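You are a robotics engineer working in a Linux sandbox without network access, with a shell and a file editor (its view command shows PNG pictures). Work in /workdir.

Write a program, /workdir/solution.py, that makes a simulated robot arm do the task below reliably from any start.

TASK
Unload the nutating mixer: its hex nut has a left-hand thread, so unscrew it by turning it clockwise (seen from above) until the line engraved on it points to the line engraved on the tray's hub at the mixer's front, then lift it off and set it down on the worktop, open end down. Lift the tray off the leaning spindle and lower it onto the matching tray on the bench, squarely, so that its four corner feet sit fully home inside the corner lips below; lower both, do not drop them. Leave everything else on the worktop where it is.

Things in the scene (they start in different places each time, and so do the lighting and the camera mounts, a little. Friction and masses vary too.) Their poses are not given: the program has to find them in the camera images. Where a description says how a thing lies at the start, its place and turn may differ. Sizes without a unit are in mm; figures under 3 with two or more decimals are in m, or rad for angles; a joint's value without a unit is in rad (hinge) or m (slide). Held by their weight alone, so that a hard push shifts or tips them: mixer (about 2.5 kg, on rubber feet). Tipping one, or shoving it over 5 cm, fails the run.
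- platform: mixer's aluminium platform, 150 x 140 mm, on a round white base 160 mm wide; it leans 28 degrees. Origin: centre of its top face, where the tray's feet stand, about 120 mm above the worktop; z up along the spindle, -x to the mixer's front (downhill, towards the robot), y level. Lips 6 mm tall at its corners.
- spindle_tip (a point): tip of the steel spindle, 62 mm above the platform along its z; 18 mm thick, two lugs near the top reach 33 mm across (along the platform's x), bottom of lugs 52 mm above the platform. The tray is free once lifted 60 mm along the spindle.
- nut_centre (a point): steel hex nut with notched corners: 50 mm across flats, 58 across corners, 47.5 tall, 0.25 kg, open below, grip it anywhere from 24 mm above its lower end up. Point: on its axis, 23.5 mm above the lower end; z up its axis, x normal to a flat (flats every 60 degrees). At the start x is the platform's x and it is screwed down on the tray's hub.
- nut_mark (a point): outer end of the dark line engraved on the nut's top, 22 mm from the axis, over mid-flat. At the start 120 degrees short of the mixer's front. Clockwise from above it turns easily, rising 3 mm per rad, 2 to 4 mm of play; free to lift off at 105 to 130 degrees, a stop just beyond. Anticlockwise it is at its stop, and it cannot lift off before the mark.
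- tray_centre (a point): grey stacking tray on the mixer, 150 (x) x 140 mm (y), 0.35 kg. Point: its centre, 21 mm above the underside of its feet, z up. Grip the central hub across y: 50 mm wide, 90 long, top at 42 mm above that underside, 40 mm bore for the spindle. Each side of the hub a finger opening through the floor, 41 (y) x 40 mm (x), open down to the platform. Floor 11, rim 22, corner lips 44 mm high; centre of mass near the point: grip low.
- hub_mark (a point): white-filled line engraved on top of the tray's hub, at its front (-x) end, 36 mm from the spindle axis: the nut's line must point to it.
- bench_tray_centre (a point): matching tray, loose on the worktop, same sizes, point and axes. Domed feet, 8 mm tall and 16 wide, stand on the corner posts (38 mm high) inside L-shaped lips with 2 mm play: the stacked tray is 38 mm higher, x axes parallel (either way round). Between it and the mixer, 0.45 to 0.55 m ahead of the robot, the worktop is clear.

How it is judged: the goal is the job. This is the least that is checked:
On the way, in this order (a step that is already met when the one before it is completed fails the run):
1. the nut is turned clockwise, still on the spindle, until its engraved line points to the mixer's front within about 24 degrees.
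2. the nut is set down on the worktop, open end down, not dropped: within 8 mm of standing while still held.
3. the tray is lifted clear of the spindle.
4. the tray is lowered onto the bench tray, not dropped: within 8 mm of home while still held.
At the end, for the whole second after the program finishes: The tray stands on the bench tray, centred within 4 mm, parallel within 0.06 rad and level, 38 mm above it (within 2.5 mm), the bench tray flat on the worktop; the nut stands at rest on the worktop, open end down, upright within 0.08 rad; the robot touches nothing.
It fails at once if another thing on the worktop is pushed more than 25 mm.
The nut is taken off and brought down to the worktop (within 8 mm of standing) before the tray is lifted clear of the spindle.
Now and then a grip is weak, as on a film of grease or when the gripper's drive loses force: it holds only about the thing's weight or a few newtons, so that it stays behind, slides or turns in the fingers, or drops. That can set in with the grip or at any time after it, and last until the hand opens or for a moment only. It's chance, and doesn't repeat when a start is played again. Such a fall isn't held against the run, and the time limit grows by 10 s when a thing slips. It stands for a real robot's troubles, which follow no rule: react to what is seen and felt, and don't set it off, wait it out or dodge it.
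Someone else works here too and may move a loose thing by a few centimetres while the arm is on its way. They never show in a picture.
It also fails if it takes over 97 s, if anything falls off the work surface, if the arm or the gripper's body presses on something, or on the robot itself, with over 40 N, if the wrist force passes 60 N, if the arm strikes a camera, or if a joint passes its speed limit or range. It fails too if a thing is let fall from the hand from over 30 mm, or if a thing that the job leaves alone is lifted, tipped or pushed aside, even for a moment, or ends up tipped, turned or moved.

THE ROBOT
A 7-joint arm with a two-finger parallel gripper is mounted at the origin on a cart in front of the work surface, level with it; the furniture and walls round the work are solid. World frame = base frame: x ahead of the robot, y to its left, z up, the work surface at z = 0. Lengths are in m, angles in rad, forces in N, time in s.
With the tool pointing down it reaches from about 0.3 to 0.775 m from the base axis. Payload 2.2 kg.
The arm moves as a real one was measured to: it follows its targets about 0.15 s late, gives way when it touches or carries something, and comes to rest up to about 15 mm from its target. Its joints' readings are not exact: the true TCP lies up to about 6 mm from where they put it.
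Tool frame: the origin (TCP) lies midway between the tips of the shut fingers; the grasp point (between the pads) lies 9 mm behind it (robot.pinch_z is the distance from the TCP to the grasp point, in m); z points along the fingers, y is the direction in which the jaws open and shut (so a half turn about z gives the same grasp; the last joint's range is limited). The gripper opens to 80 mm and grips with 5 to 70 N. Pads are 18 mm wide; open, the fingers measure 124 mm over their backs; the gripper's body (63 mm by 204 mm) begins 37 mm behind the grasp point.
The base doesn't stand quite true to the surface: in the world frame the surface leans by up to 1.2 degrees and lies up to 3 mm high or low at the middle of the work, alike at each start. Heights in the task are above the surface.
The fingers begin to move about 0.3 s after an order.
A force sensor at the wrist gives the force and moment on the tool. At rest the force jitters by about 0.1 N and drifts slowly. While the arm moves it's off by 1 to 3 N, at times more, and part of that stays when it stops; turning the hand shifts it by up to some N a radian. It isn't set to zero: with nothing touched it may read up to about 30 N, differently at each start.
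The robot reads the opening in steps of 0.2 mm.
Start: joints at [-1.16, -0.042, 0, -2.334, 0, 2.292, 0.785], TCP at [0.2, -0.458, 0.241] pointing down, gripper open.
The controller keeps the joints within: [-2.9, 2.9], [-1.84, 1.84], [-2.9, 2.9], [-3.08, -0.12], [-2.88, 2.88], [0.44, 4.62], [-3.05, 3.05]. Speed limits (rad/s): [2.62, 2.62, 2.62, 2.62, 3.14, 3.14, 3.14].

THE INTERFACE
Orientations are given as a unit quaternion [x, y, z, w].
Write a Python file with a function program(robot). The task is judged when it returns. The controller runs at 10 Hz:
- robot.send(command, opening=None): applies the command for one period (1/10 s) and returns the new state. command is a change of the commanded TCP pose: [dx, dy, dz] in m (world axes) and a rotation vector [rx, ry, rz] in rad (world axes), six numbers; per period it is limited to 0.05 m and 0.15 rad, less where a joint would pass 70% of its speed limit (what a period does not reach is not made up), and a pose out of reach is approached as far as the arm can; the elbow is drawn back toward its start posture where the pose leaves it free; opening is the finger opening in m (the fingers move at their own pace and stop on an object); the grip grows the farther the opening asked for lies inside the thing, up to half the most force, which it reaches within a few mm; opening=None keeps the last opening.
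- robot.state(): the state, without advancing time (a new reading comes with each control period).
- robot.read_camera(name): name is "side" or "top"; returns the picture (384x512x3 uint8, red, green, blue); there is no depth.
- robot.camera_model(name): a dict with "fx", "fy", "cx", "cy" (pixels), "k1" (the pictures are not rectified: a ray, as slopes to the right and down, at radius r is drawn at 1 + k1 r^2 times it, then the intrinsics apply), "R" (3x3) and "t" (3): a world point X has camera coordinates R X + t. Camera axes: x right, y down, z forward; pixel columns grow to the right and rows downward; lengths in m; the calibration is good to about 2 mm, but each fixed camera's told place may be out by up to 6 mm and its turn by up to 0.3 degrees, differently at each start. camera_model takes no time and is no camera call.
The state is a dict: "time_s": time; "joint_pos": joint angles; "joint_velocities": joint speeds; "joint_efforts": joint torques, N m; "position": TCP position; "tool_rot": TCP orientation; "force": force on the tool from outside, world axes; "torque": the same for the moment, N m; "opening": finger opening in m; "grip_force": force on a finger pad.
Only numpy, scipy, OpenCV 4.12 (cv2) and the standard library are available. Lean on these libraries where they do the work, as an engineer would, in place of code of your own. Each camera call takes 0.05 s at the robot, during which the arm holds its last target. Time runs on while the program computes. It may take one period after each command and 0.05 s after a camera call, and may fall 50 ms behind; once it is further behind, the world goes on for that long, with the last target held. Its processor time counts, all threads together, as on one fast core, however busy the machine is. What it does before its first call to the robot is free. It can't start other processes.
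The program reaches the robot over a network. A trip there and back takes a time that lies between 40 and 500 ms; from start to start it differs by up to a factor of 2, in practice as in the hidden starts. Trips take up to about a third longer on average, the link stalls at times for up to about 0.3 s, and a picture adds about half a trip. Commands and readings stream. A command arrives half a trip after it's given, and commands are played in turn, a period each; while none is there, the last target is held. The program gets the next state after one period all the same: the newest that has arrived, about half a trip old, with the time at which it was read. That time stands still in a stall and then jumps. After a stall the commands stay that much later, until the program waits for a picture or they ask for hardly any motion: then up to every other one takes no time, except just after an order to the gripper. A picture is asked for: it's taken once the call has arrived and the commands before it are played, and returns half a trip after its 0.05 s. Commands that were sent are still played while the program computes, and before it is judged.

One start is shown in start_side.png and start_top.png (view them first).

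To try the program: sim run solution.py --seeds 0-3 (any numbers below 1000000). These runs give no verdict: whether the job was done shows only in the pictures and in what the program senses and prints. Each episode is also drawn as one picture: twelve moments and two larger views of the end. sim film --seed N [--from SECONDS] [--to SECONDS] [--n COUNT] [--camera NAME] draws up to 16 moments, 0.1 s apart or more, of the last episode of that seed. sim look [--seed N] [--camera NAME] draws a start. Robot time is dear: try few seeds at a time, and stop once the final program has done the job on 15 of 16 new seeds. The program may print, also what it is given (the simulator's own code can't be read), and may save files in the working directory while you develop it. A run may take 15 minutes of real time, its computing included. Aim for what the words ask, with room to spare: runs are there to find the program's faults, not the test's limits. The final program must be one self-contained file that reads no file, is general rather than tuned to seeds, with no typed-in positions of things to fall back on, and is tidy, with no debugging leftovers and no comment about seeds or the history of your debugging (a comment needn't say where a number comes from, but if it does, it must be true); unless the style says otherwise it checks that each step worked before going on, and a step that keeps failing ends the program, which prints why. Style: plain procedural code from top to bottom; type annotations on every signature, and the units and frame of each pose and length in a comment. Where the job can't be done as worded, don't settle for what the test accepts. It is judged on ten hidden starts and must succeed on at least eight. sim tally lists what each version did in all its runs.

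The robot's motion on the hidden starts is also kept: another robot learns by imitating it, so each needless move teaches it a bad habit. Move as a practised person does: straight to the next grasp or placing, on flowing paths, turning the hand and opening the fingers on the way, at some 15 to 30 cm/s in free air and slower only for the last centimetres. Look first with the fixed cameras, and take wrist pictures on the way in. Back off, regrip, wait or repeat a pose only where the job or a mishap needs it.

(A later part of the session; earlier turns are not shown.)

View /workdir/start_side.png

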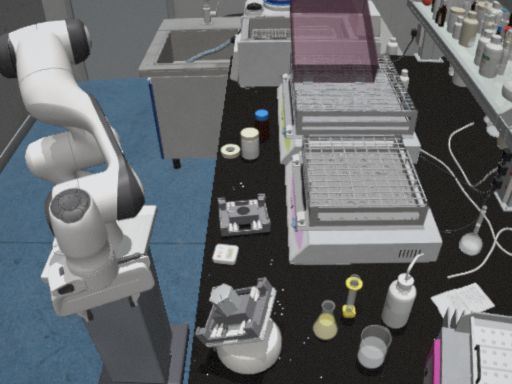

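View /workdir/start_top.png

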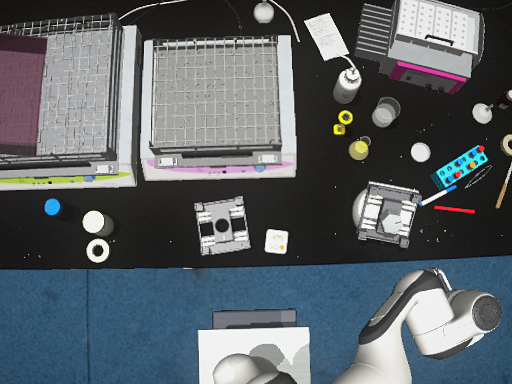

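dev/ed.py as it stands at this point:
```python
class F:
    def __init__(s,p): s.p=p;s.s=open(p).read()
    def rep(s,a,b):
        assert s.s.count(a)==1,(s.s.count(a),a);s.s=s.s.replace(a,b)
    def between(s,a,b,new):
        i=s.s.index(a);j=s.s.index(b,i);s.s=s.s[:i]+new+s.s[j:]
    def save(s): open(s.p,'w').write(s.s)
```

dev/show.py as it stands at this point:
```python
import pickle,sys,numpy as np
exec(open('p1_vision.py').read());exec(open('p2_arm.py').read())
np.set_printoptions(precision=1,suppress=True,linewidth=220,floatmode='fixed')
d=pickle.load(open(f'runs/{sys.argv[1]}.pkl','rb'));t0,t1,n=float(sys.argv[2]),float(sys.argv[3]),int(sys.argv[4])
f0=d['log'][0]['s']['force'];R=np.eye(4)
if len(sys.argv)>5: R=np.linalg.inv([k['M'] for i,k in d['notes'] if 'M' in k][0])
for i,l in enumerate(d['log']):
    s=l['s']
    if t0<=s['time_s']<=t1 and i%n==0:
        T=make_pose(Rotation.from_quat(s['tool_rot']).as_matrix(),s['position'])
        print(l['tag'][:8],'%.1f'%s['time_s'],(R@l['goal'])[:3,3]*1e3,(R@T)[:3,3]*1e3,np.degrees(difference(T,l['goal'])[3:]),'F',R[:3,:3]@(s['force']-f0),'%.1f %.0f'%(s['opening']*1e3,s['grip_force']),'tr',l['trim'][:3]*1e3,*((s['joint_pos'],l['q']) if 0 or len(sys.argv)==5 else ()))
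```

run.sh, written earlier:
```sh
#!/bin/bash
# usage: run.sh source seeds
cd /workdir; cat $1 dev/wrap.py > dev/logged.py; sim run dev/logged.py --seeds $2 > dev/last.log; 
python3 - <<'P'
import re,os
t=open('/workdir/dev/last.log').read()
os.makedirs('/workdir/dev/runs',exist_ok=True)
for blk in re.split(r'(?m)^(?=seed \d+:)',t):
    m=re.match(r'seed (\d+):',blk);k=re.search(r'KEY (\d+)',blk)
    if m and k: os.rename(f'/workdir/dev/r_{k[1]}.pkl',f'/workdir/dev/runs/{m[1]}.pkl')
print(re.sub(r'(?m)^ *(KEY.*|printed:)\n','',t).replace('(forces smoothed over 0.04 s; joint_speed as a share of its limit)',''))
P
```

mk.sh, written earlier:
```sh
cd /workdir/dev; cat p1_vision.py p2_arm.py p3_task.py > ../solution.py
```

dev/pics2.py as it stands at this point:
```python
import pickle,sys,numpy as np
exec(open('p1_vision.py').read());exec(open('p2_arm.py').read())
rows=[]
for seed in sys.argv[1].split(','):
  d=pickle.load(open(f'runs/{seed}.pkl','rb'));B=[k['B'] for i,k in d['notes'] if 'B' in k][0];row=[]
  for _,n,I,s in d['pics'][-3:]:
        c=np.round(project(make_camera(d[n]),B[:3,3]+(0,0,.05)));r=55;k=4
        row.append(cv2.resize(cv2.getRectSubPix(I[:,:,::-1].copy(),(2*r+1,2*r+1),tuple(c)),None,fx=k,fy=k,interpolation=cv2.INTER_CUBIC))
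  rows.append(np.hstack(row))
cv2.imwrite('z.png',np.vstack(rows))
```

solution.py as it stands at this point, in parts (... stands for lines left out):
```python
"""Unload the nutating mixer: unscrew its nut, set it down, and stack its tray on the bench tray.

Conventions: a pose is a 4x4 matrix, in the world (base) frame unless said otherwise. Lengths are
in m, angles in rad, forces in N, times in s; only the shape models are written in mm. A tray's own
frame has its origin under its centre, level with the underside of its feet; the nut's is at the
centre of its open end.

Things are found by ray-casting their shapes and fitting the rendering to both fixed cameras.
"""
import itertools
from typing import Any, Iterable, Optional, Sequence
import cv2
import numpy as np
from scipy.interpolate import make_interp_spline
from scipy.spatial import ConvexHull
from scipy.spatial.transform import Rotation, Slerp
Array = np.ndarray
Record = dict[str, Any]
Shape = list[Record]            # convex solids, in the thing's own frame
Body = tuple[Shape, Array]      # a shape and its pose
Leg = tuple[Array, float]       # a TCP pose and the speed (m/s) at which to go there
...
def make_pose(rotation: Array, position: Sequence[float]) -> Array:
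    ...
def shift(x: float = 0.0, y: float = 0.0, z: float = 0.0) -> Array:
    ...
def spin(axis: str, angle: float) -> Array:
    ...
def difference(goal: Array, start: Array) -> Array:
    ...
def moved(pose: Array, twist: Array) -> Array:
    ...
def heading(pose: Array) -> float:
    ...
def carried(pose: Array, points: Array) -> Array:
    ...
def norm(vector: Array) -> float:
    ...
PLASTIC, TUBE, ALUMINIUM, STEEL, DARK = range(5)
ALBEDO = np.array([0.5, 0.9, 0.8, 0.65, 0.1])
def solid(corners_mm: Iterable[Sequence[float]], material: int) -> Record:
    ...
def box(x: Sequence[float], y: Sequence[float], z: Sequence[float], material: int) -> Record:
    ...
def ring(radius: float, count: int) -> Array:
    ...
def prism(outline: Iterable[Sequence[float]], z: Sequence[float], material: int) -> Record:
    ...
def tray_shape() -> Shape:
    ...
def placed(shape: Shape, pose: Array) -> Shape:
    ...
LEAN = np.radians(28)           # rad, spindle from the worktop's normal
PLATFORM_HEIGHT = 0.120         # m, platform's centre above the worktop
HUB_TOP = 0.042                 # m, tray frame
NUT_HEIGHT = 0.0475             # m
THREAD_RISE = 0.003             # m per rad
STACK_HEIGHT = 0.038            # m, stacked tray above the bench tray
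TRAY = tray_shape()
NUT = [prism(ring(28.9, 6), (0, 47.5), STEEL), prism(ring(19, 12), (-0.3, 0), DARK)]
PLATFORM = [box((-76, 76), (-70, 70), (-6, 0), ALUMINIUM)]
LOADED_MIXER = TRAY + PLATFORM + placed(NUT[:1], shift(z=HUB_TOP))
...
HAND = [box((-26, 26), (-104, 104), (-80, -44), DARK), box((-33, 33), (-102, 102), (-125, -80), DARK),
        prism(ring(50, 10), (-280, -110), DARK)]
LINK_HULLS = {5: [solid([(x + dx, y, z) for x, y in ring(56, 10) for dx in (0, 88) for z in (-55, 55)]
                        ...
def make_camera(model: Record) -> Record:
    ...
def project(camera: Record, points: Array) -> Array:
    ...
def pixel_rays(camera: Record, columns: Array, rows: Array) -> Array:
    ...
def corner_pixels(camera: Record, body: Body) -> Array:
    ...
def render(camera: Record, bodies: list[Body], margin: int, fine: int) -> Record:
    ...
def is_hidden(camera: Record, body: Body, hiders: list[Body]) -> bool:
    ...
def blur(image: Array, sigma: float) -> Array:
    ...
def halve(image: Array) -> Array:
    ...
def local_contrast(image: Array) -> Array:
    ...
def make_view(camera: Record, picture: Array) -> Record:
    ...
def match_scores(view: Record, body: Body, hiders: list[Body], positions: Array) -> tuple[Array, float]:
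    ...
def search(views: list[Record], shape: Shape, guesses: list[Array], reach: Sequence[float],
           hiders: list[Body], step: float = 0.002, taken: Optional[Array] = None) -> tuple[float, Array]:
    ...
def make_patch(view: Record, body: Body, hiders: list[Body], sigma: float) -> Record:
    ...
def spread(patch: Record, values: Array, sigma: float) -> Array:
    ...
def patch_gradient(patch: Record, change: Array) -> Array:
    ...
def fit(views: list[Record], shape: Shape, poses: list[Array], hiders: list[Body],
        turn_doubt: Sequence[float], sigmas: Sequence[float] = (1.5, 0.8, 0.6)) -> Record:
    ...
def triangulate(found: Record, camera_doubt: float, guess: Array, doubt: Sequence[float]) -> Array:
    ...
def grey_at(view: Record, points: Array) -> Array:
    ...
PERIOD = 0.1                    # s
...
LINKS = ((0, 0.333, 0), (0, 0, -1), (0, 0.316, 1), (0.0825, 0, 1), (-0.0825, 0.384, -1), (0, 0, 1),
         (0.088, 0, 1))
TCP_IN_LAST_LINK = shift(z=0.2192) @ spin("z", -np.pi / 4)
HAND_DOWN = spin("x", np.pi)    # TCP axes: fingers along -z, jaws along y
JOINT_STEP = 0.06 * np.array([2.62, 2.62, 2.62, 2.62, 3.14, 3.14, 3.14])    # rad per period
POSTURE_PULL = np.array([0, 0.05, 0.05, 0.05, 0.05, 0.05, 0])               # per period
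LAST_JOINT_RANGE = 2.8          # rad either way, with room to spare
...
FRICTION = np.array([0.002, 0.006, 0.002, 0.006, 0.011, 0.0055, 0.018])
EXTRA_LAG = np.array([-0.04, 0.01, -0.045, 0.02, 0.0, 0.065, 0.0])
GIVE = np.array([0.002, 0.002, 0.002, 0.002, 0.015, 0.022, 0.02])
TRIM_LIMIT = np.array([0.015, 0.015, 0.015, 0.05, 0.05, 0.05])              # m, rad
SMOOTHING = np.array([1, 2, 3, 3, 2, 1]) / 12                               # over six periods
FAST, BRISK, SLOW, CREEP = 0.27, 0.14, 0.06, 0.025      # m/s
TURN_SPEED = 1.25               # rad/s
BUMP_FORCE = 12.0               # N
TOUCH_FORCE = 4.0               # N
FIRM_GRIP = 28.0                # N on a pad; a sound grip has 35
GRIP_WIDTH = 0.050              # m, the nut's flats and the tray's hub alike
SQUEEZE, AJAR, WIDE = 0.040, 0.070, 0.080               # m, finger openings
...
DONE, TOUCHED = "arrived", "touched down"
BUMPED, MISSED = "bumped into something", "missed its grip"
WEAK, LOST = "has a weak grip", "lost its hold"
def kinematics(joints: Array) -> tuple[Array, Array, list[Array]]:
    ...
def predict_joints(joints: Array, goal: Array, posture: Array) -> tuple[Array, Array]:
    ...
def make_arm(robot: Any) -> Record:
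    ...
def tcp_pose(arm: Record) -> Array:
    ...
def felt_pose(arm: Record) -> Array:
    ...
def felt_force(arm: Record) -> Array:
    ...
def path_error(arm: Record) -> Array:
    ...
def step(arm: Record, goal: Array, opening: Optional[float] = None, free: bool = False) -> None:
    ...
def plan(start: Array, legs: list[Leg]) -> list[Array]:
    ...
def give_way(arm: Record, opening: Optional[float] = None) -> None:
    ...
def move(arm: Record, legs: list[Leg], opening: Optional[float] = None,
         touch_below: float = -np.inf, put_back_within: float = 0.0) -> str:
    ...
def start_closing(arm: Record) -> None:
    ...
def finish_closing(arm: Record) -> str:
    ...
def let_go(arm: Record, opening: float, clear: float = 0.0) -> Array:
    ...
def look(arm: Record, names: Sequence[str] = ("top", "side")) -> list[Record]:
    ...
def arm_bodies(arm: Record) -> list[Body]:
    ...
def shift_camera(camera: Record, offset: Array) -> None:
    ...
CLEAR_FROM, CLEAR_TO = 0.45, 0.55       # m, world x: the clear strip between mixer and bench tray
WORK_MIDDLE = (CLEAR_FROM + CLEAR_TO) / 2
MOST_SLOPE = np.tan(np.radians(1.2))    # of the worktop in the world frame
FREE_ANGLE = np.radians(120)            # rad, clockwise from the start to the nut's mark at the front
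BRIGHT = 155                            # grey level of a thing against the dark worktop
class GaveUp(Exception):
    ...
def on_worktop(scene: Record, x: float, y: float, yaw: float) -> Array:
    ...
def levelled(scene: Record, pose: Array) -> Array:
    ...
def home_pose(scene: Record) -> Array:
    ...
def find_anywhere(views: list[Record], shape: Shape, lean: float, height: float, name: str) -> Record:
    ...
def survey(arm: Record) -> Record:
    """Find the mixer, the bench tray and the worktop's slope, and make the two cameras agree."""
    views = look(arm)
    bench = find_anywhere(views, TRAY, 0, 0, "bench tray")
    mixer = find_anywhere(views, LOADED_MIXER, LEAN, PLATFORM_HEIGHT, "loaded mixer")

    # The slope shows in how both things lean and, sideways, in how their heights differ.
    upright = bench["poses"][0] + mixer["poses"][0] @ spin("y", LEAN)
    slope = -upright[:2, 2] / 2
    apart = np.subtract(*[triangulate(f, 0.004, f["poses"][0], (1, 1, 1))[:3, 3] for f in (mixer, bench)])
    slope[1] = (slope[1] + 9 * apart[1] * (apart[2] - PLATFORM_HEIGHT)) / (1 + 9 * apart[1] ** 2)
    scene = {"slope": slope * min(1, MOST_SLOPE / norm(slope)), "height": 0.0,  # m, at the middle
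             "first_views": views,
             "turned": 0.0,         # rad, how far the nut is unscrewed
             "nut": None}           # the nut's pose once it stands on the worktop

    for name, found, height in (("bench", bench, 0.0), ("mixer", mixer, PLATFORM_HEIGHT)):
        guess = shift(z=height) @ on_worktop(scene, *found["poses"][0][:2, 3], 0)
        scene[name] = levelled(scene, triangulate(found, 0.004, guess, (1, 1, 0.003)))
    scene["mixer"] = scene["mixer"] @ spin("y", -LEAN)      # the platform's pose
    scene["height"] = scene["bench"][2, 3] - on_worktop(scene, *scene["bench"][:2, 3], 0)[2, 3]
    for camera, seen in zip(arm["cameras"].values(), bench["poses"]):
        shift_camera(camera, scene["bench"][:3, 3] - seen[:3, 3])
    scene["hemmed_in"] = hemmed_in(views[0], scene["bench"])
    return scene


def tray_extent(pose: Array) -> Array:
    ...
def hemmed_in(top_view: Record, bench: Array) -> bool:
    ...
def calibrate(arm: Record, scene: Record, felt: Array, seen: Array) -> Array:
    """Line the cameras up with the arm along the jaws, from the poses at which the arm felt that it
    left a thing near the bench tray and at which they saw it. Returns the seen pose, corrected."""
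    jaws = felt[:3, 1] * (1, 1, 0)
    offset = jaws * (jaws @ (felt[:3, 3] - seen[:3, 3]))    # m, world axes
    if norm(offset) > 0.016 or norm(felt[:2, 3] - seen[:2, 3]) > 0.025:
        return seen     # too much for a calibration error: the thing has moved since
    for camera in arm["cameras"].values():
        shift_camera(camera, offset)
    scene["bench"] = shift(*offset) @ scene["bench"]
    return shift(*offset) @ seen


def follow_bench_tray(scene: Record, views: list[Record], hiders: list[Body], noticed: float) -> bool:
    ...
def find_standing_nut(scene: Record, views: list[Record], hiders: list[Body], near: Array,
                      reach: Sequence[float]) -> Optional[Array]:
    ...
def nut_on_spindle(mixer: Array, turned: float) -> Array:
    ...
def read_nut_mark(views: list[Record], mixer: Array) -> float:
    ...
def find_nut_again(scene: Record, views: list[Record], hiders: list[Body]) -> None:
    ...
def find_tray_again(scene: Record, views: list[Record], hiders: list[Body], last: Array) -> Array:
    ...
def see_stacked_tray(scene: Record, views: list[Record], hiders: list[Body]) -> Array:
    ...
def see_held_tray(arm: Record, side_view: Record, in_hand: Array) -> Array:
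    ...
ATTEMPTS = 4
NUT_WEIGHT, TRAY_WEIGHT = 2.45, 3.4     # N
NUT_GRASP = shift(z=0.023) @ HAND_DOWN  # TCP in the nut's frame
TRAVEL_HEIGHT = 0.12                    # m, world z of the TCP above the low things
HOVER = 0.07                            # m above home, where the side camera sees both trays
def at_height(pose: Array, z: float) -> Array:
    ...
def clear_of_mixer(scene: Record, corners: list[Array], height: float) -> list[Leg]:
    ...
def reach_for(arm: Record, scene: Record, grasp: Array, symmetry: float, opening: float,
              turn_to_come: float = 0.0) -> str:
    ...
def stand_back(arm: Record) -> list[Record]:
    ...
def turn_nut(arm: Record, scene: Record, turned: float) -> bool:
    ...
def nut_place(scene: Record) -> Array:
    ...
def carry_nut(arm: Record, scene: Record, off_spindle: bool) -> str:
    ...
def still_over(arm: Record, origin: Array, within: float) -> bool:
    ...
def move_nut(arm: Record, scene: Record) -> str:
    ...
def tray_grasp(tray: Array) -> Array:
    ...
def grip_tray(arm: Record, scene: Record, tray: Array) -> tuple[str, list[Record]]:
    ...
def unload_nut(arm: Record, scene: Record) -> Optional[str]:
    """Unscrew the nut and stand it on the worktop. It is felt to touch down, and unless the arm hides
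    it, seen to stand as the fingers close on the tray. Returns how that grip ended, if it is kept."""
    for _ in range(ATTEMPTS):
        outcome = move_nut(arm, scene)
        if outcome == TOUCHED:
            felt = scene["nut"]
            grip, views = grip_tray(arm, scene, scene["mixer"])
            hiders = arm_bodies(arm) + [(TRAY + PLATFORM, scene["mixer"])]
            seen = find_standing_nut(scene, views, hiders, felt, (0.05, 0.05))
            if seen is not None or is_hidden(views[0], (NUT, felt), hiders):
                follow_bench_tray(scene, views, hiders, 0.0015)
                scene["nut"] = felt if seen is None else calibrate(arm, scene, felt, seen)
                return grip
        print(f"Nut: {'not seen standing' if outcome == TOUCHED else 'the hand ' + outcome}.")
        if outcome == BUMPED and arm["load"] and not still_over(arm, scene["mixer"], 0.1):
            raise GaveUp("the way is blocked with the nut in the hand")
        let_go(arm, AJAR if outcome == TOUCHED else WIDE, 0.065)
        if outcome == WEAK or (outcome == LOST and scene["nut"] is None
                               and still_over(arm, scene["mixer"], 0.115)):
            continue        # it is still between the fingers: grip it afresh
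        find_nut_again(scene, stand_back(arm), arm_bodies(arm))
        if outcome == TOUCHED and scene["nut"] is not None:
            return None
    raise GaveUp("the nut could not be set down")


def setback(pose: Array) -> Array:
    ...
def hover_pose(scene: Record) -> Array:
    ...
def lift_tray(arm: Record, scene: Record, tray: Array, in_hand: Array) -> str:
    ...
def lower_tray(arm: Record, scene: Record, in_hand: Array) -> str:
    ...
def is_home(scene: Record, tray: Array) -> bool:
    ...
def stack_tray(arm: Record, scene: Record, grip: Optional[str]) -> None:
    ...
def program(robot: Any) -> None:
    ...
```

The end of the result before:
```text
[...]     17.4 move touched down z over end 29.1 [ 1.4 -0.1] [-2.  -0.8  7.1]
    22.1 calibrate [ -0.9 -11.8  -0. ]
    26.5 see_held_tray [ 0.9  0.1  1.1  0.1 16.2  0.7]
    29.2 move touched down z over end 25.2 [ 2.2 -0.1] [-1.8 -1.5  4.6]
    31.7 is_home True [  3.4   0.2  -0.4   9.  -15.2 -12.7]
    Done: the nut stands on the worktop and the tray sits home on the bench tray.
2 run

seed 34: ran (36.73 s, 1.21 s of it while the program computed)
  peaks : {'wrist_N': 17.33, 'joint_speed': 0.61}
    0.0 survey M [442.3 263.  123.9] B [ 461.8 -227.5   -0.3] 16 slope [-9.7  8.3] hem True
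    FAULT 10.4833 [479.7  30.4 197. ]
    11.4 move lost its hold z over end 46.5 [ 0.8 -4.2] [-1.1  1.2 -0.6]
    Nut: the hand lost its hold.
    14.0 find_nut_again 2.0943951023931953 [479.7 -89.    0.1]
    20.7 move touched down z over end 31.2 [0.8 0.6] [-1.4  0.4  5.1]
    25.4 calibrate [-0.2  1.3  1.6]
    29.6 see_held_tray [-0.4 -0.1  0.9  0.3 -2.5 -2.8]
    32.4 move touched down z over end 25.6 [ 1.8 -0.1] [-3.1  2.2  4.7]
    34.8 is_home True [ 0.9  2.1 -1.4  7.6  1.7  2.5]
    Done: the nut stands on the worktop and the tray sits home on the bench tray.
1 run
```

```bash
cd /workdir/dev; python3 - <<'E'
import pickle,numpy as np
cal={14:-3.9,19:-4.5,27:-1.5,21:-5.4,47:-3.5,51:-5.2,23:4.6,24:-6.5,25:-2.7,26:-5.2,22:-.6,28:-5.3,29:-4.3,31:-.9,33:-1.2,30:-.4,32:-11.8,34:1.3}
R=[]
for s,c in cal.items():
    d=pickle.load(open(f'runs/{s}.pkl','rb'));M=d['notes'][0][1]['M'];B=d['notes'][0][1]['B']
    i=[k for k,l in enumerate(d['log']) if l['tag']=='lift_tray'][0];g=np.linalg.inv(M)@d['log'][i-1]['goal'];R.append((s,g[1,3]*1e3,c,abs(M[1,3]-B[1,3])*1e3))
R=np.array(R);print(R.round(1),np.sqrt((R[:,2]**2).mean()),np.sqrt(((R[:,2]-R[:,1])**2).mean()))
E
```

```text
[[ 1.400e+01 -5.800e+00 -3.900e+00  4.838e+02]
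 [ 1.900e+01 -4.700e+00 -4.500e+00  5.609e+02]
 [ 2.700e+01  2.000e-01 -1.500e+00  2.853e+02]
 [ 2.100e+01 -2.600e+00 -5.400e+00  4.147e+02]
 [ 4.700e+01 -7.000e-01 -3.500e+00  6.076e+02]
 [ 5.100e+01 -2.600e+00 -5.200e+00  3.846e+02]
 [ 2.300e+01  8.000e-01  4.600e+00  3.551e+02]
 [ 2.400e+01 -4.500e+00 -6.500e+00  5.317e+02]
 [ 2.500e+01 -1.100e+00 -2.700e+00  4.774e+02]
 [ 2.600e+01 -1.100e+00 -5.200e+00  5.224e+02]
 [ 2.200e+01 -1.600e+00 -6.000e-01  5.647e+02]
 [ 2.800e+01 -3.400e+00 -5.300e+00  5.829e+02]
 [ 2.900e+01 -1.000e+00 -4.300e+00  4.955e+02]
 [ 3.100e+01 -1.300e+00 -9.000e-01  4.002e+02]
 [ 3.300e+01 -1.200e+00 -1.200e+00  5.356e+02]
 [ 3.000e+01  1.600e+00 -4.000e-01  3.808e+02]
 [ 3.200e+01 -1.270e+01 -1.180e+01  5.757e+02]
 [ 3.400e+01  1.700e+00  1.300e+00  4.905e+02]] 4.679624866256791 2.2039578890857507
```

```bash
cd /workdir/dev; python3 - <<'E'
from ed import F
f=F('p3_task.py')
f.rep('''                scene["nut"] = felt if seen is None else calibrate(arm, scene, felt, seen)
''','''                if seen is None:    # the spindle, felt while unscrewing, stands in for the nut
                    calibrate(arm, scene, scene["mixer"], scene["first_mixer"])
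                else:
                    scene["nut"] = calibrate(arm, scene, felt, seen)
''')
f.rep('''    scene["mixer"] = scene["mixer"] @ spin("y", -LEAN)      # the platform's pose
''','''    scene["mixer"] = scene["first_mixer"] = scene["mixer"] @ spin("y", -LEAN)   # the platform's pose
''')
f.rep('''from the poses at which the arm felt that it
    left a thing near the bench tray and at which they saw it. Returns the seen pose, corrected."""''','''from the poses at which the arm felt a
    thing near the bench tray and at which they saw it. Returns the seen pose, corrected."""''')
f.save()
E
sh mk.sh; awk 'length>110{print FILENAME":"FNR": "length": "$0}' ../solution.py; wc -l ../solution.py; sed -n '/the job$/,$p' ../solution.py
```

```text
../solution.py:955: 111:         places.append(on_worktop(scene, x, bench[1, 3] + side * (tray_extent(bench)[1] + fingers + room), yaw))
1183 ../solution.py
# ---------------------------------------------------------------- the job

ATTEMPTS = 4
NUT_WEIGHT, TRAY_WEIGHT = 2.45, 3.4     # N
NUT_GRASP = shift(z=0.023) @ HAND_DOWN  # TCP in the nut's frame
TRAVEL_HEIGHT = 0.12                    # m, world z of the TCP above the low things
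HOVER = 0.07                            # m above home, where the side camera sees both trays


def at_height(pose: Array, z: float) -> Array:
    """The pose moved straight up or down to a height (m, world)."""
    return shift(z=z - pose[2, 3]) @ pose


def clear_of_mixer(scene: Record, corners: list[Array], height: float) -> list[Leg]:
    """Fast legs through the TCP poses that keep to a height (m, world) while near the mixer."""
    fractions, poses = np.linspace(0, 1, 21), [corners[0]]
    for start, end in zip(corners, corners[1:]):
        twist = difference(end, start)
        points = start[:2, 3] + np.outer(fractions, twist[:2])
        near = fractions[np.linalg.norm(points - scene["mixer"][:2, 3], axis=1) < 0.2]
        vias = [moved(start, twist * fraction) for fraction in (*near[:1], *near[-1:])]
        poses += [at_height(via, max(via[2, 3], height)) for via in vias]
        if 1 not in near or end is corners[-1]:
            poses.append(end)
    return [(pose, FAST) for pose in poses]


def reach_for(arm: Record, scene: Record, grasp: Array, symmetry: float, opening: float,
              turn_to_come: float = 0.0) -> str:
    """Bring the open hand to a grasp (TCP pose), coming in along the fingers. The grasp is turned by
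    a multiple of symmetry (rad) if the last joint lacks room for it, or for a clockwise turn to come
    (rad)."""
    start = arm["goals"][-1]
    local = np.linalg.inv(grasp) @ start        # the hand in the grasp's frame
    if norm(local[:2, 3]) < 0.02:
        return move(arm, [(grasp @ spin("z", symmetry * round(heading(local) / symmetry)), SLOW)], opening)
    if grasp[0, 0] < 0:
        grasp = grasp @ spin("z", np.pi)

    risen = at_height(start, max(start[2, 3], TRAVEL_HEIGHT))
    above = shift(z=0.04) @ grasp @ shift(z=-0.055)
    halfway = moved(risen, difference(above, risen) / 2)
    radius = 0.45 * (norm(risen[:2, 3]) + norm(above[:2, 3]))       # m: swing round the robot's base
    halfway[:2, 3] *= max(1, radius / norm(halfway[:2, 3]))
    joints = arm["joints"]
    for pose in plan(start, [(risen, FAST), (halfway, FAST), (above, FAST), (grasp, SLOW)]):
        joints = predict_joints(joints, pose, arm["posture"])[0]
    extra = symmetry * np.clip(0, np.ceil((-LAST_JOINT_RANGE - joints[6]) / symmetry),
                               np.floor((LAST_JOINT_RANGE - 1.1 * turn_to_come - joints[6]) / symmetry))
    halfway = halfway @ spin("z", extra / 2)
    above, grasp = above @ spin("z", extra), grasp @ spin("z", extra)

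    legs = clear_of_mixer(scene, [risen, halfway, above], scene["mixer"][2, 3] + 0.105)
    return move(arm, legs + [(grasp @ shift(z=-0.055), 0.2), (grasp @ shift(z=-0.03), BRISK),
                             (grasp, SLOW)], opening)


def stand_back(arm: Record) -> list[Record]:
    """Withdraw along the fingers, then towards the robot, out of both cameras' way, and look."""
    start = arm["goals"][-1]
    clear = start @ shift(z=-0.07)
    lookout = shift(0.31, np.clip(start[1, 3], -0.3, 0.3), 0.3) @ spin("z", heading(start)) @ HAND_DOWN
    lookout[:2, 3] *= max(1, 0.35 / norm(lookout[:2, 3]))
    if move(arm, [(start @ shift(z=-0.03), BRISK), (clear, FAST), (lookout, FAST)]) == BUMPED:
        raise GaveUp("the hand cannot withdraw")
    return look(arm)


def turn_nut(arm: Record, scene: Record, turned: float) -> bool:
    """Turn the gripped nut to an angle (rad, clockwise from screwed down), yielding sideways to its
    axis and following the thread. The axis as felt corrects the mixer's y. False if the nut turns
    in the fingers."""
    mixer, first = scene["mixer"], scene["turned"]
    if abs(turned - first) < 0.1:
        return True
    to_platform = np.linalg.inv(mixer)
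    start, jaw_lines = to_platform @ felt_pose(arm), []         # platform frame
    widest = arm["state"]["opening"] + 0.003                    # m
    for turning in plan(np.eye(4), [(spin("z", turned - first), FAST)]):
        now, angle = to_platform @ tcp_pose(arm), heading(turning)
        if not SQUEEZE + 0.004 < arm["state"]["opening"] < widest:
            scene["turned"] = max(scene["turned"] - 0.1, 0.0)
            return False
        scene["turned"] = first - difference(now, start)[5]
        jaw_lines.append((*now[:2, 1], now[:2, 1] @ now[:2, 3]))
        give = 0.6 * (now[:2, 3] - start[:2, 3])
        arm["load"] = NUT_WEIGHT * (first + angle) / FREE_ANGLE
        step(arm, mixer @ shift(*give, THREAD_RISE * angle) @ start @ spin("z", angle))
    scene["turned"] = turned

    # The axis lies midway between the jaws all the way round; the last rows keep it near the seen one.
    lines = np.vstack([jaw_lines, 0.7 * np.eye(2, 3)])
    scene["mixer"] = mixer @ shift(y=np.linalg.lstsq(lines[:, :2], lines[:, 2], rcond=None)[0][1])
    return True


def nut_place(scene: Record) -> Array:
    """TCP pose for setting the nut down on a bare spot of the clear strip. Near the bench tray and
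    with the jaws as for stacking, so that it serves to calibrate the cameras; turned if room is short."""
    mixer, bench = scene["mixer"], scene["bench"]
    gap = abs(bench[1, 3] - mixer[1, 3]) - tray_extent(mixer)[1] - tray_extent(bench)[1]    # m
    for yaw in (heading(bench), -0.6, -1.0):
        hand = np.abs(spin("z", yaw)[:2, :2]) @ (0.025, 0.102)      # m, half extents in world x and y
        fingers = max(0.055 * abs(np.cos(yaw)) + 0.012 * abs(np.sin(yaw)), 0.03)
        spare = gap - hand[1] - fingers
        if spare > 0.04:
            break
    side, liked = np.sign(mixer[1, 3] - bench[1, 3]), min(0.05, 0.6 * spare)    # m from the bench tray
    disc = np.array([np.c_[ring(radius, 48), np.full(48, 0.01)] for radius in np.linspace(0.015, 0.045, 7)])
    places, costs = [], []
    for x, room in itertools.product(np.linspace(0.49, min(0.53, 0.595 - hand[0]), 5),
                                     np.linspace(0.7 * liked, max(liked, spare - 0.02), 12)):
        places.append(on_worktop(scene, x, bench[1, 3] + side * (tray_extent(bench)[1] + fingers + room), yaw))
        cluttered = (grey_at(scene["first_views"][0], carried(places[-1], disc)) > BRIGHT).mean()
        costs.append(cluttered + 0.1 * np.hypot(x - WORK_MIDDLE - 0.01, room - liked))
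    return places[np.argmin(costs)] @ NUT_GRASP


def carry_nut(arm: Record, scene: Record, off_spindle: bool) -> str:
    """Lift the gripped nut, take it to its place and lower it until it touches the worktop."""
    start, place = arm["goals"][-1], nut_place(scene)
    free = start @ shift(z=-0.035)
    lifted = at_height(free, max(free[2, 3] + 0.025, TRAVEL_HEIGHT))
    legs = [(start @ shift(z=-0.012), CREEP if off_spindle else SLOW), (free, 0.1)]
    legs += clear_of_mixer(scene, [lifted, at_height(place, TRAVEL_HEIGHT)], lifted[2, 3])
    legs += [(shift(z=0.016) @ place, 0.2), (shift(z=-0.03) @ place, 0.03)]
    arm["load"] = NUT_WEIGHT
    outcome = move(arm, legs, touch_below=place[2, 3] + (0.035 if off_spindle else 0.012),
                   put_back_within=0.016)
    if outcome == TOUCHED:
        scene["nut"] = let_go(arm, AJAR) @ np.linalg.inv(NUT_GRASP)
    return outcome


def still_over(arm: Record, origin: Array, within: float) -> bool:
    """Whether the hand is still over a pose and no farther than within (m) along its z axis."""
    local = (np.linalg.inv(origin) @ tcp_pose(arm))[:3, 3]
    return norm(local[:2]) < 0.02 and local[2] < within


def move_nut(arm: Record, scene: Record) -> str:
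    """One attempt at taking the nut from where it is to its place. Ends TOUCHED if all goes well."""
    on_spindle = scene["nut"] is None
    if on_spindle:
        grasp = nut_on_spindle(scene["mixer"], scene["turned"]) @ spin("z", np.pi / 6) @ NUT_GRASP
        outcome = reach_for(arm, scene, grasp, np.pi / 3, WIDE, FREE_ANGLE - scene["turned"])
    else:       # of the three pairs of flats, the one that keeps the hand's ends off the mixer
        nut = scene["nut"]
        grasps = [nut @ spin("z", yaw) @ NUT_GRASP for yaw in np.radians((30, 90, 150))]
        away = nut[:2, 3] - scene["mixer"][:2, 3]
        shun = away if norm(away) < 0.22 else np.array([1.0, 0.0])
        grasp = grasps[np.argmin([abs(g[:2, 1] @ shun) for g in grasps])]
        outcome = reach_for(arm, scene, grasp, np.pi, WIDE)
    if outcome != DONE:
        return outcome
    start_closing(arm)
    outcome = finish_closing(arm)
    if outcome != DONE:
        return outcome
    if on_spindle and not turn_nut(arm, scene, FREE_ANGLE):
        return LOST
    outcome = carry_nut(arm, scene, on_spindle)
    if on_spindle and outcome in (WEAK, BUMPED) and still_over(arm, scene["mixer"], 0.08):
        turn_nut(arm, scene, 0.1)       # screw it back down: a loose nut topples off when let go
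    return outcome


def tray_grasp(tray: Array) -> Array:
    """TCP pose on the hub of a tray, as low as the palm clears the spindle. Near the robot the hand
    leans a little less than the tray, which keeps the arm out of a singular posture."""
    less = tray[2, 0] * np.interp(norm(tray[:2, 3]), (0.5, 0.56), (0.26, 0))     # rad
    return tray @ shift(z=0.0315) @ spin("y", less) @ shift(z=-0.009) @ HAND_DOWN


def grip_tray(arm: Record, scene: Record, tray: Array) -> tuple[str, list[Record]]:
    """Take the tray at the given pose by its hub, looking round while the fingers close. Tells how
    it ended, and what was seen."""
    if reach_for(arm, scene, tray_grasp(tray), np.pi, AJAR) == BUMPED:
        return BUMPED, look(arm)
    start_closing(arm)
    views = look(arm)
    return finish_closing(arm), views


def unload_nut(arm: Record, scene: Record) -> Optional[str]:
    """Unscrew the nut and stand it on the worktop. It is felt to touch down, and unless the arm hides
    it, seen to stand as the fingers close on the tray. Returns how that grip ended, if it is kept."""
    for _ in range(ATTEMPTS):
        outcome = move_nut(arm, scene)
        if outcome == TOUCHED:
            felt = scene["nut"]
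            grip, views = grip_tray(arm, scene, scene["mixer"])
            hiders = arm_bodies(arm) + [(TRAY + PLATFORM, scene["mixer"])]
            seen = find_standing_nut(scene, views, hiders, felt, (0.05, 0.05))
            if seen is not None or is_hidden(views[0], (NUT, felt), hiders):
                follow_bench_tray(scene, views, hiders, 0.0015)
                if seen is None:    # the spindle, felt while unscrewing, stands in for the nut
                    calibrate(arm, scene, scene["mixer"], scene["first_mixer"])
                else:
                    scene["nut"] = calibrate(arm, scene, felt, seen)
                return grip
        print(f"Nut: {'not seen standing' if outcome == TOUCHED else 'the hand ' + outcome}.")
        if outcome == BUMPED and arm["load"] and not still_over(arm, scene["mixer"], 0.1):
            raise GaveUp("the way is blocked with the nut in the hand")
        let_go(arm, AJAR if outcome == TOUCHED else WIDE, 0.065)
        if outcome == WEAK or (outcome == LOST and scene["nut"] is None
                               and still_over(arm, scene["mixer"], 0.115)):
            continue        # it is still between the fingers: grip it afresh
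        find_nut_again(scene, stand_back(arm), arm_bodies(arm))
        if outcome == TOUCHED and scene["nut"] is not None:
            return None
    raise GaveUp("the nut could not be set down")


def setback(pose: Array) -> Array:
    """Shift (m, world) towards the robot that keeps a tray within 2 cm of the clear strip's back."""
    return shift(x=min(0.0, CLEAR_TO + 0.02 - tray_extent(pose)[0] - pose[0, 3]))


def hover_pose(scene: Record) -> Array:
    """Tray pose above its home, set back if the bench tray is hemmed in."""
    hover = shift(z=HOVER) @ home_pose(scene)
    return setback(hover) @ hover if scene["hemmed_in"] else hover


def lift_tray(arm: Record, scene: Record, tray: Array, in_hand: Array) -> str:
    """Lift the gripped tray from the given pose and bring it to hover over the bench tray (in_hand:
    its pose in the TCP frame)."""
    start, hover, hand = felt_pose(arm), hover_pose(scene), np.linalg.inv(in_hand)
    on_spindle = norm(tray[:3, 3] - scene["mixer"][:3, 3]) < 0.05
    if on_spindle:
        axis = scene["mixer"][:3, :3]
        # Slowly, with the bore centred, until the spindle's lugs are inside it.
        legs = [(shift(*axis @ (0.0015, 0, rise)) @ start, speed)
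                for rise, speed in ((0.016, CREEP), (0.075, 0.1))]
        legs.append((shift(z=0.025) @ legs[-1][0], BRISK))
    else:
        legs = [(shift(z=0.02) @ start, SLOW), (at_height(start, (hover @ hand)[2, 3]), BRISK)]
    lifted, to_go = legs[-1][0], hover[1, 3] - start[1, 3]
    if abs(to_go) > 0.1:
        arrival = setback(hover) @ shift(0, -np.sign(to_go) * 0.05, 0.02) @ hover
        legs += clear_of_mixer(scene, [lifted, arrival @ hand], lifted[2, 3])
    arm["load"] = TRAY_WEIGHT
    return move(arm, legs + [(hover @ hand, BRISK)], put_back_within=0.06 if on_spindle else 0.02)


def lower_tray(arm: Record, scene: Record, in_hand: Array) -> str:
    """From the hover, measure both trays and lower the held one until it bears on the other
    (in_hand: its pose in the TCP frame when it was gripped). Ends TOUCHED, or LOST."""
    aside = 0.0     # m, world y: where it comes down, from its home
    for _ in range(ATTEMPTS):
        step(arm, arm["goals"][-1], free=True)
        side_view = look(arm, ["side"])[0]
        tray = see_held_tray(arm, side_view, in_hand)
        hand = np.linalg.inv(tray) @ tcp_pose(arm)      # the TCP in the tray's frame
        if not follow_bench_tray(scene, [side_view], arm_bodies(arm) + [(TRAY, tray)], 0.003):
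            if not follow_bench_tray(scene, stand_back(arm), arm_bodies(arm), 0.0015):
                raise GaveUp("the bench tray is no longer to be seen")
        home, hover = home_pose(scene) @ hand, hover_pose(scene) @ hand     # TCP poses

        legs, error = [(hover, BRISK)], difference(hover, tcp_pose(arm))
        if norm(error[:3]) < 0.05 and norm(error[3:]) < 0.1:
            # Where the bench tray is hemmed in, the tray goes down short of it and slides in low.
            short = shift(hover[0, 3] - home[0, 3], aside) @ home
            outcome = move(arm, [(shift(z=0.045) @ short, 0.1), (shift(z=0.014) @ short, 0.07),
                                 (shift(z=0.013) @ home, 0.05), (shift(z=-0.025) @ home, 0.02)],
                           touch_below=home[2, 3] + 0.04)
            stop = felt_pose(arm)
            miss = difference(stop, home)
            if outcome == LOST or outcome == TOUCHED and norm(miss[:2]) < 0.01 and miss[2] < 0.022:
                return outcome
            print("Tray: it did not come down onto the bench tray.")
            if norm(miss[:2]) > 0.02:       # something stands under it: try nearer the clear strip
                aside = 0.05 * np.sign(scene["mixer"][1, 3] - home[1, 3])
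            height = max(stop[2, 3] + 0.01 * (norm(miss[:2]) > 0.02), home[2, 3] + 0.014)
            legs = [(at_height(stop, height), SLOW), (at_height(short, height), SLOW)] + legs
            give_way(arm)
        if move(arm, legs) == LOST:
            return LOST
    raise GaveUp("something keeps the tray from coming down onto the bench tray")


def is_home(scene: Record, tray: Array) -> bool:
    """Whether a tray at this pose has all four feet inside the lips. A foot on a lip lifts and tips
    it; a few mm sideways only mean that the bench tray was nudged along."""
    error = difference(tray, home_pose(scene))
    return bool(norm(error[:2]) < 0.008 and abs(error[2]) < 0.0025 and norm(error[3:5]) < 0.03
                and abs(error[5]) < 0.06)


def stack_tray(arm: Record, scene: Record, grip: Optional[str]) -> None:
    """Take the tray off the spindle and stack it; grip is how a grip on it has just ended, if any."""
    tray, bumps = scene["mixer"], 0
    for _ in range(ATTEMPTS + 1):
        outcome, grip = grip or grip_tray(arm, scene, tray)[0], None
        gripped = outcome == DONE
        in_hand = np.linalg.inv(felt_pose(arm)) @ tray      # TCP frame; the jaws centre it in y
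        in_hand[1, 3] = 0.0
        if gripped:
            outcome = lift_tray(arm, scene, tray, in_hand)
        if outcome == DONE:
            outcome = lower_tray(arm, scene, in_hand)
        if outcome == TOUCHED:
            felt = let_go(arm, AJAR) @ in_hand
            views, hiders = stand_back(arm), arm_bodies(arm)
            tray = see_stacked_tray(scene, views, hiders)
            if find_standing_nut(scene, views, hiders, scene["nut"], (0.08, 0.08)) is None:
                raise GaveUp("the nut is no longer seen standing")
            if is_home(scene, tray):
                return
            print("Tray: it is not fully home.")
            tray = calibrate(arm, scene, felt, tray)
            continue

        print(f"Tray: the hand {outcome}.")
        bumps += outcome == BUMPED
        stayed = outcome == WEAK or gripped and still_over(arm, tray, 0.065)
        if gripped and outcome == BUMPED:
            if not stayed:
                raise GaveUp("the way is blocked with the tray in the hand")
            move(arm, [(tray @ np.linalg.inv(in_hand), CREEP)], touch_below=np.inf)
        last = tcp_pose(arm) @ in_hand
        let_go(arm, AJAR, 0.06)
        if bumps > 1:
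            stand_back(arm)
            raise GaveUp("the hand keeps bumping into something at the tray")
        if not stayed:
            tray = find_tray_again(scene, stand_back(arm), arm_bodies(arm), last)
    raise GaveUp("the tray could not be stacked")


def program(robot: Any) -> None:
    """Do the job, or print why it could not be done."""
    arm = make_arm(robot)
    try:
        scene = survey(arm)
        grip = unload_nut(arm, scene)
        stack_tray(arm, scene, grip)
        print("Done: the nut stands on the worktop and the tray sits home on the bench tray.")
    except GaveUp as reason:
        print(f"Stopped: {reason}.")
```

```bash
cd /workdir/dev; python3 - <<'E'
from ed import F
f=F('p3_task.py')
f.rep('''    if norm(local[:2, 3]) < 0.02:
        return move(arm, [(grasp''','''    if norm(local[:2, 3]) < 0.02 and abs(local[2, 3]) < 0.1:    # m: it is lined up already
        return move(arm, [(grasp''')
f.between('    side, liked = np.sign','def carry_nut','''    side = np.sign(mixer[1, 3] - bench[1, 3])
    nearest = bench[1, 3] + side * (tray_extent(bench)[1] + fingers)    # m, world y: fingers at the tray
    liked = min(0.05, 0.6 * spare)                                      # m of room beyond that
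    farthest = min(CLEAR_TO - 0.02, CLEAR_TO + 0.045 - hand[0])         # m, world x
    spot = np.array([np.c_[ring(radius, 48), np.full(48, 0.01)]         # m, nut frame
                     for radius in np.linspace(0.015, 0.045, 7)])
    places, costs = [], []
    for x, room in itertools.product(np.linspace(CLEAR_FROM + 0.04, farthest, 5),
                                     np.linspace(0.7 * liked, max(liked, spare - 0.02), 12)):
        places.append(on_worktop(scene, x, nearest + side * room, yaw))
        cluttered = (grey_at(scene["first_views"][0], carried(places[-1], spot)) > BRIGHT).mean()
        costs.append(cluttered + 0.1 * np.hypot(x - WORK_MIDDLE - 0.01, room - liked))
    return places[np.argmin(costs)] @ NUT_GRASP


''')
f.rep('''        spare = gap - hand[1] - fingers
''','''        spare = gap - hand[1] - fingers                             # m, world y
''')
f.between('''            stop = felt_pose(arm)
''','''        if move(arm, legs) == LOST''','''            stop = felt_pose(arm)
            off_line, above = norm(stop[:2, 3] - home[:2, 3]), stop[2, 3] - home[2, 3]      # m, world
            if outcome == LOST or (outcome == TOUCHED and off_line < 0.01 and above < 0.022):
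                return outcome
            print("Tray: it did not come down onto the bench tray.")
            give_way(arm)
            height = max(stop[2, 3], home[2, 3] + 0.014)    # m, world: the feet clear the lips
            if off_line > 0.02:     # something stands under it: next time, nearer the clear strip
                aside, height = 0.05 * np.sign(scene["mixer"][1, 3] - home[1, 3]), height + 0.005
            legs = [(at_height(stop, height), SLOW), (at_height(short, height), SLOW)] + legs
''')
f.rep('''            if find_standing_nut(scene, views, hiders, scene["nut"], (0.08, 0.08)) is None:
                raise GaveUp("the nut is no longer seen standing")
            if is_home(scene, tray):
                return
''','''            if is_home(scene, tray):
                if find_standing_nut(scene, views, hiders, scene["nut"], (0.08, 0.08)) is None:
                    raise GaveUp("the tray is stacked, but the nut is no longer seen standing")
                return
''')
f.rep('stayed = outcome == WEAK or gripped and still_over(arm, tray, 0.065)','stayed = outcome == WEAK or (gripped and still_over(arm, tray, 0.065))')
f.rep('''    return tray @ shift(z=0.0315) @ spin("y", less) @ shift(z=-0.009) @ HAND_DOWN
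''','''    pads = tray @ shift(z=0.0315) @ spin("y", less)     # the grasp point, 9 mm behind the TCP
    return pads @ shift(z=-0.009) @ HAND_DOWN
''')
f.save()
f=F('p1_vision.py')
f.rep('''Conventions: a pose is a 4x4 matrix, in the world (base) frame unless said otherwise. Lengths are
in m,''','''Conventions: a pose is a 4x4 matrix, in the world (base) frame unless said otherwise. Lengths are
in m,''')
f.save()
E
sh mk.sh; awk 'length>110' ../solution.py; python3 -m pyflakes ../solution.py 2>&1 | head; cd ..; sim run solution.py --seeds 100-103
```

```text
seed 100: ran (31.54 s, 0.97 s of it while the program computed)
  peaks (forces smoothed over 0.04 s; joint_speed as a share of its limit): {'wrist_N': 9.94, 'joint_speed': 0.5}
  printed:
    Done: the nut stands on the worktop and the tray sits home on the bench tray.
seed 101: ran (26.78 s, 0.85 s of it while the program computed)
  peaks (forces smoothed over 0.04 s; joint_speed as a share of its limit): {'wrist_N': 17.27, 'joint_speed': 0.41}
  printed:
    Done: the nut stands on the worktop and the tray sits home on the bench tray.
seed 102: ran (28.17 s, 0.99 s of it while the program computed)
  peaks (forces smoothed over 0.04 s; joint_speed as a share of its limit): {'wrist_N': 10.09, 'joint_speed': 0.54}; upsets: ['bench_tray was moved 26 mm at 11.0 s']
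  printed:
    Done: the nut stands on the worktop and the tray sits home on the bench tray.
seed 103: ran (24.02 s, 1.43 s of it while the program computed)
  peaks (forces smoothed over 0.04 s; joint_speed as a share of its limit): {'wrist_N': 26.32, 'joint_speed': 0.46}
  printed:
    Nut: the hand bumped into something.
    Nut: the hand bumped into something.
    Nut: the hand bumped into something.
    Nut: the hand bumped into something.
    Stopped: the nut could not be set down.
seed 100 drawn, picture: /workdir/pics/film_114_100.png
seed 101 drawn, picture: /workdir/pics/film_114_101.png
seed 102 drawn, picture: /workdir/pics/film_114_102.png
seed 103 drawn, picture: /workdir/pics/film_114_103.png
4 run
```

View /workdir/pics/film_114_103.png

```bash
cd /workdir/dev; ./run.sh solution.py 103 | grep -v drawn; python3 show.py 103 1 6 2 M | cut -c1-125
```

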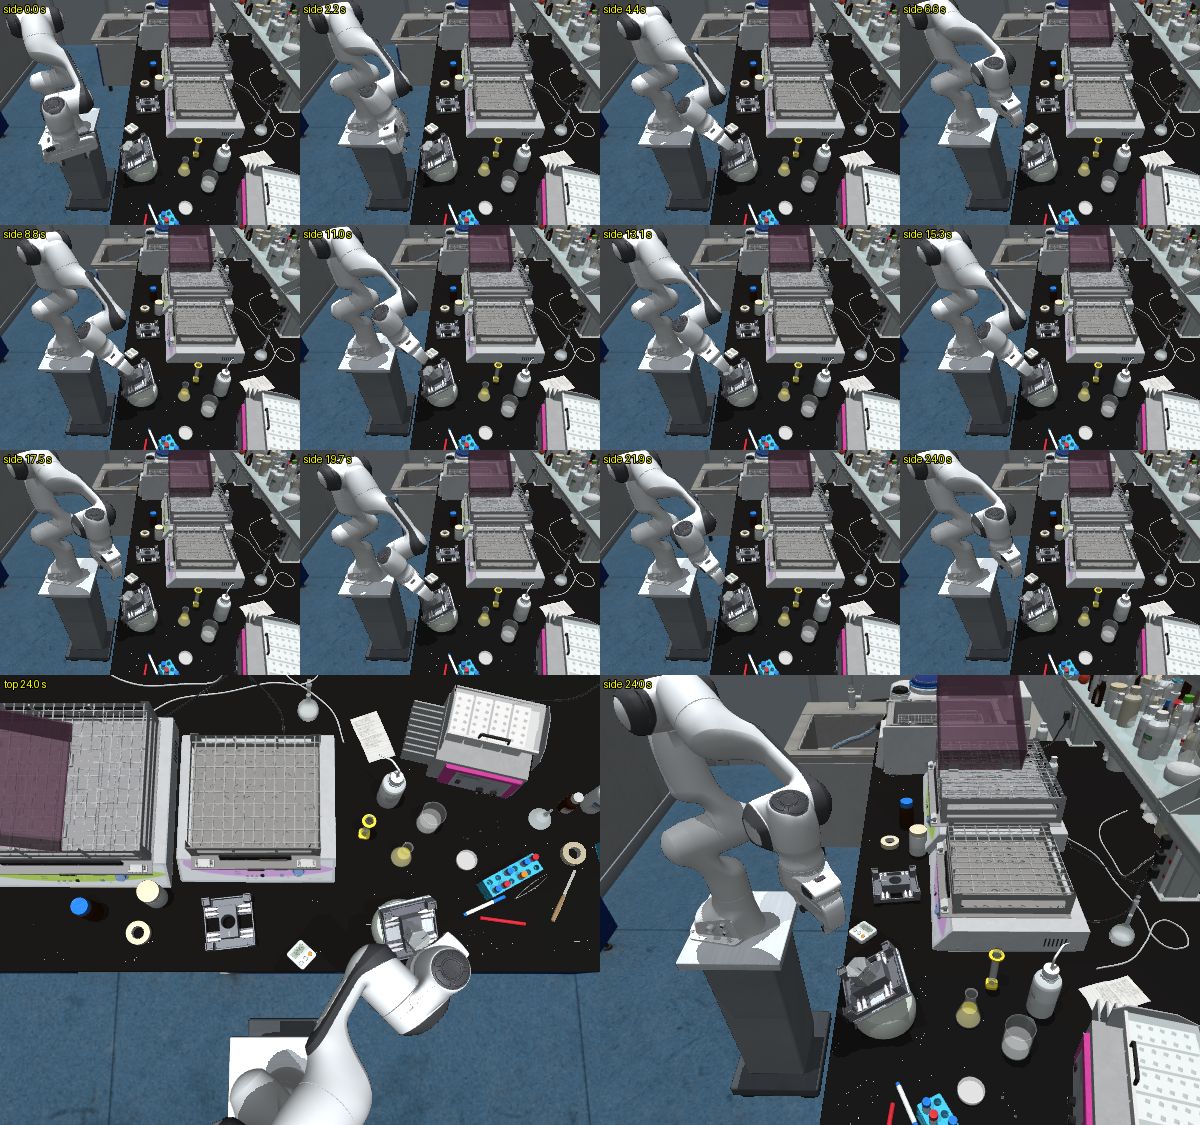

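```text
seed 103: ran (23.95 s, 1.52 s of it while the program computed)
  peaks : {'wrist_N': 25.29, 'joint_speed': 0.46}
    0.0 survey M [ 433.3 -311.3  114.2] B [463.4 179.4   5. ] 7 slope [ 0.1 20.9] hem True
    3.5 move bumped into something z over end 20.4 [-13.2  -5.1] [-13.7   2.4  12.9]
    Nut: the hand bumped into something.
    6.4 find_nut_again 0.0 None
    8.6 move bumped into something z over end 20.9 [-12.9  -5.4] [-12.7   2.4  12.4]
    Nut: the hand bumped into something.
    11.5 find_nut_again 0.05235987755982989 None
    13.7 move bumped into something z over end 20.7 [-12.7  -5.9] [-12.7   2.7  12.1]
    Nut: the hand bumped into something.
    16.6 find_nut_again 0.05235987755982989 None
    19.0 move bumped into something z over end 20.7 [-11.2  -6.4] [-13.    2.6  14.5]
    Nut: the hand bumped into something.
    21.9 find_nut_again 0.05235987755982989 None
    Stopped: the nut could not be set down.
1 run

reach_fo 1.2 [-138.2  -79.1  222.6] [-161.1  -93.5  231.2] [  2.7   3.5 -12.6] F [-1.8  0.5 -0.1] 80.1 0 tr [ 0.0 -0.0  0.0]
reach_fo 1.4 [-114.1  -66.9  212.3] [-143.7  -87.8  221.9] [  3.5   4.3 -17.1] F [-0.5  1.3 -2.5] 79.9 0 tr [ 0.0 -0.0  0.0]
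reach_fo 1.6 [-90.3 -54.7 202.1] [-119.7  -74.9  212.7] [  3.7   4.3 -17.9] F [ 0.4  1.8 -2.8] 79.9 0 tr [ 0.0 -0.0  0.0]
reach_fo 1.8 [-66.7 -42.8 192.0] [-96.8 -61.1 203.7] [  3.9   4.3 -17.9] F [ 0.4 -0.1  2.8] 79.9 0 tr [ 0.0 -0.0  0.0]
reach_fo 2.0 [-42.9 -30.6 181.7] [-73.4 -47.9 193.3] [  4.2   4.6 -18.0] F [0.7 1.4 1.6] 79.9 0 tr [ 0.0 -0.0  0.0]
reach_fo 2.2 [-18.7 -18.3 171.4] [-49.7 -34.8 182.9] [  4.6   4.8 -18.0] F [ 0.6 -1.0  0.2] 79.9 0 tr [ 0.0 -0.0  0.0]
reach_fo 2.4 [  1.8  -7.2 159.2] [-24.8 -21.7 172.0] [  4.1   4.5 -16.8] F [-0.7 -0.8 -0.7] 79.9 0 tr [ 0.0 -0.0  0.0]
reach_fo 2.6 [  7.6  -1.0 138.6] [ -4.0  -8.5 161.0] [  2.3   2.9 -11.5] F [-0.5  3.7 -0.9] 79.9 0 tr [ 0.0 -0.0  0.0]
reach_fo 2.8 [  2.5   0.1 111.6] [  2.9   0.5 144.5] [ 0.8  1.2 -4.4] F [0.6 0.5 0.3] 79.9 0 tr [ 0.0 -0.0  0.0]
reach_fo 3.0 [ 0.0  0.0 90.7] [ -2.1   2.1 119.7] [ 0.4  0.5 -0.9] F [0.4 0.3 0.5] 79.9 0 tr [ 0.0 -0.0  0.0]
reach_fo 3.2 [ 0.0  0.0 77.3] [-5.2  1.9 95.0] [ 0.4  0.6 -0.1] F [-1.9 -0.4 -0.2] 79.9 0 tr [ 0.0 -0.0  0.0]
reach_fo 3.4 [ 0.0  0.0 68.5] [-2.9 -1.6 90.2] [ 0.1 -0.2 -0.3] F [-5.4  5.4 15.2] 79.9 7 tr [1.1 0.2 0.6]
let_go 3.6 [-2.6 -1.9 89.6] [-2.1 -2.2 89.4] [-0.1 -0.8 -0.5] F [-6.5  5.4 18.8] 79.9 9 tr [1.1 0.2 0.6]
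let_go 3.8 [-2.6 -1.9 89.6] [-3.5 -1.4 90.7] [-0.2 -0.5 -0.2] F [-1.5  2.4  3.3] 79.9 2 tr [1.1 0.2 0.6]
let_go 4.0 [-2.6 -1.9 89.6] [-3.4 -1.4 90.7] [-0.2 -0.5 -0.1] F [-1.5  2.5  3.8] 79.9 2 tr [1.1 0.2 0.6]
let_go 4.2 [-2.6 -1.9 89.6] [-3.5 -1.3 90.6] [-0.3 -0.5 -0.1] F [-1.6  2.5  3.9] 79.9 2 tr [1.1 0.2 0.6]
let_go 4.4 [-2.6 -1.9 89.6] [-3.5 -1.3 90.6] [-0.3 -0.5 -0.1] F [-1.4  2.5  4.1] 79.9 2 tr [1.1 0.2 0.6]
let_go 4.6 [-2.6 -1.9 89.6] [-3.5 -1.3 90.7] [-0.3 -0.5 -0.1] F [-1.6  2.6  4.0] 79.9 2 tr [1.1 0.2 0.6]
let_go 4.8 [-2.6 -1.9 89.6] [-3.5 -1.4 90.7] [-0.3 -0.5 -0.1] F [-1.3  2.5  4.1] 79.9 2 tr [1.1 0.2 0.6]
let_go 5.0 [-2.6 -1.9 89.6] [-3.5 -1.4 90.7] [-0.3 -0.5 -0.1] F [-1.4  2.3  4.1] 79.9 2 tr [1.1 0.2 0.6]
stand_ba 5.2 [-2.6 -1.9 90.8] [-3.5 -1.4 90.7] [-0.3 -0.5 -0.1] F [-1.3  2.4  4.2] 79.9 2 tr [1.3 0.1 0.5]
stand_ba 5.4 [ -2.6  -1.9 102.2] [-3.6 -1.4 90.8] [-0.4 -0.3  0.1] F [-1.6  2.4  3.2] 79.9 2 tr [1.7 0.0 0.4]
stand_ba 5.6 [ -3.2  -0.0 132.4] [-3.4 -1.0 94.0] [ 0.1 -1.0  0.2] F [-0.7  0.1 -1.1] 79.9 0 tr [ 2.0 -0.1  0.5]
stand_ba 5.8 [ -6.6   9.8 170.0] [  0.8  -0.8 117.0] [ 2.2 -6.5  0.1] F [-1.4  1.5 -0.9] 79.9 0 tr [ 2.0 -0.1  0.5]
stand_ba 6.0 [-12.2  26.4 199.9] [  1.6   7.6 157.9] [  5.2 -12.3  -0.1] F [-1.3 -1.2 -0.6] 79.9 0 tr [ 2.0 -0.1  0.5]
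```

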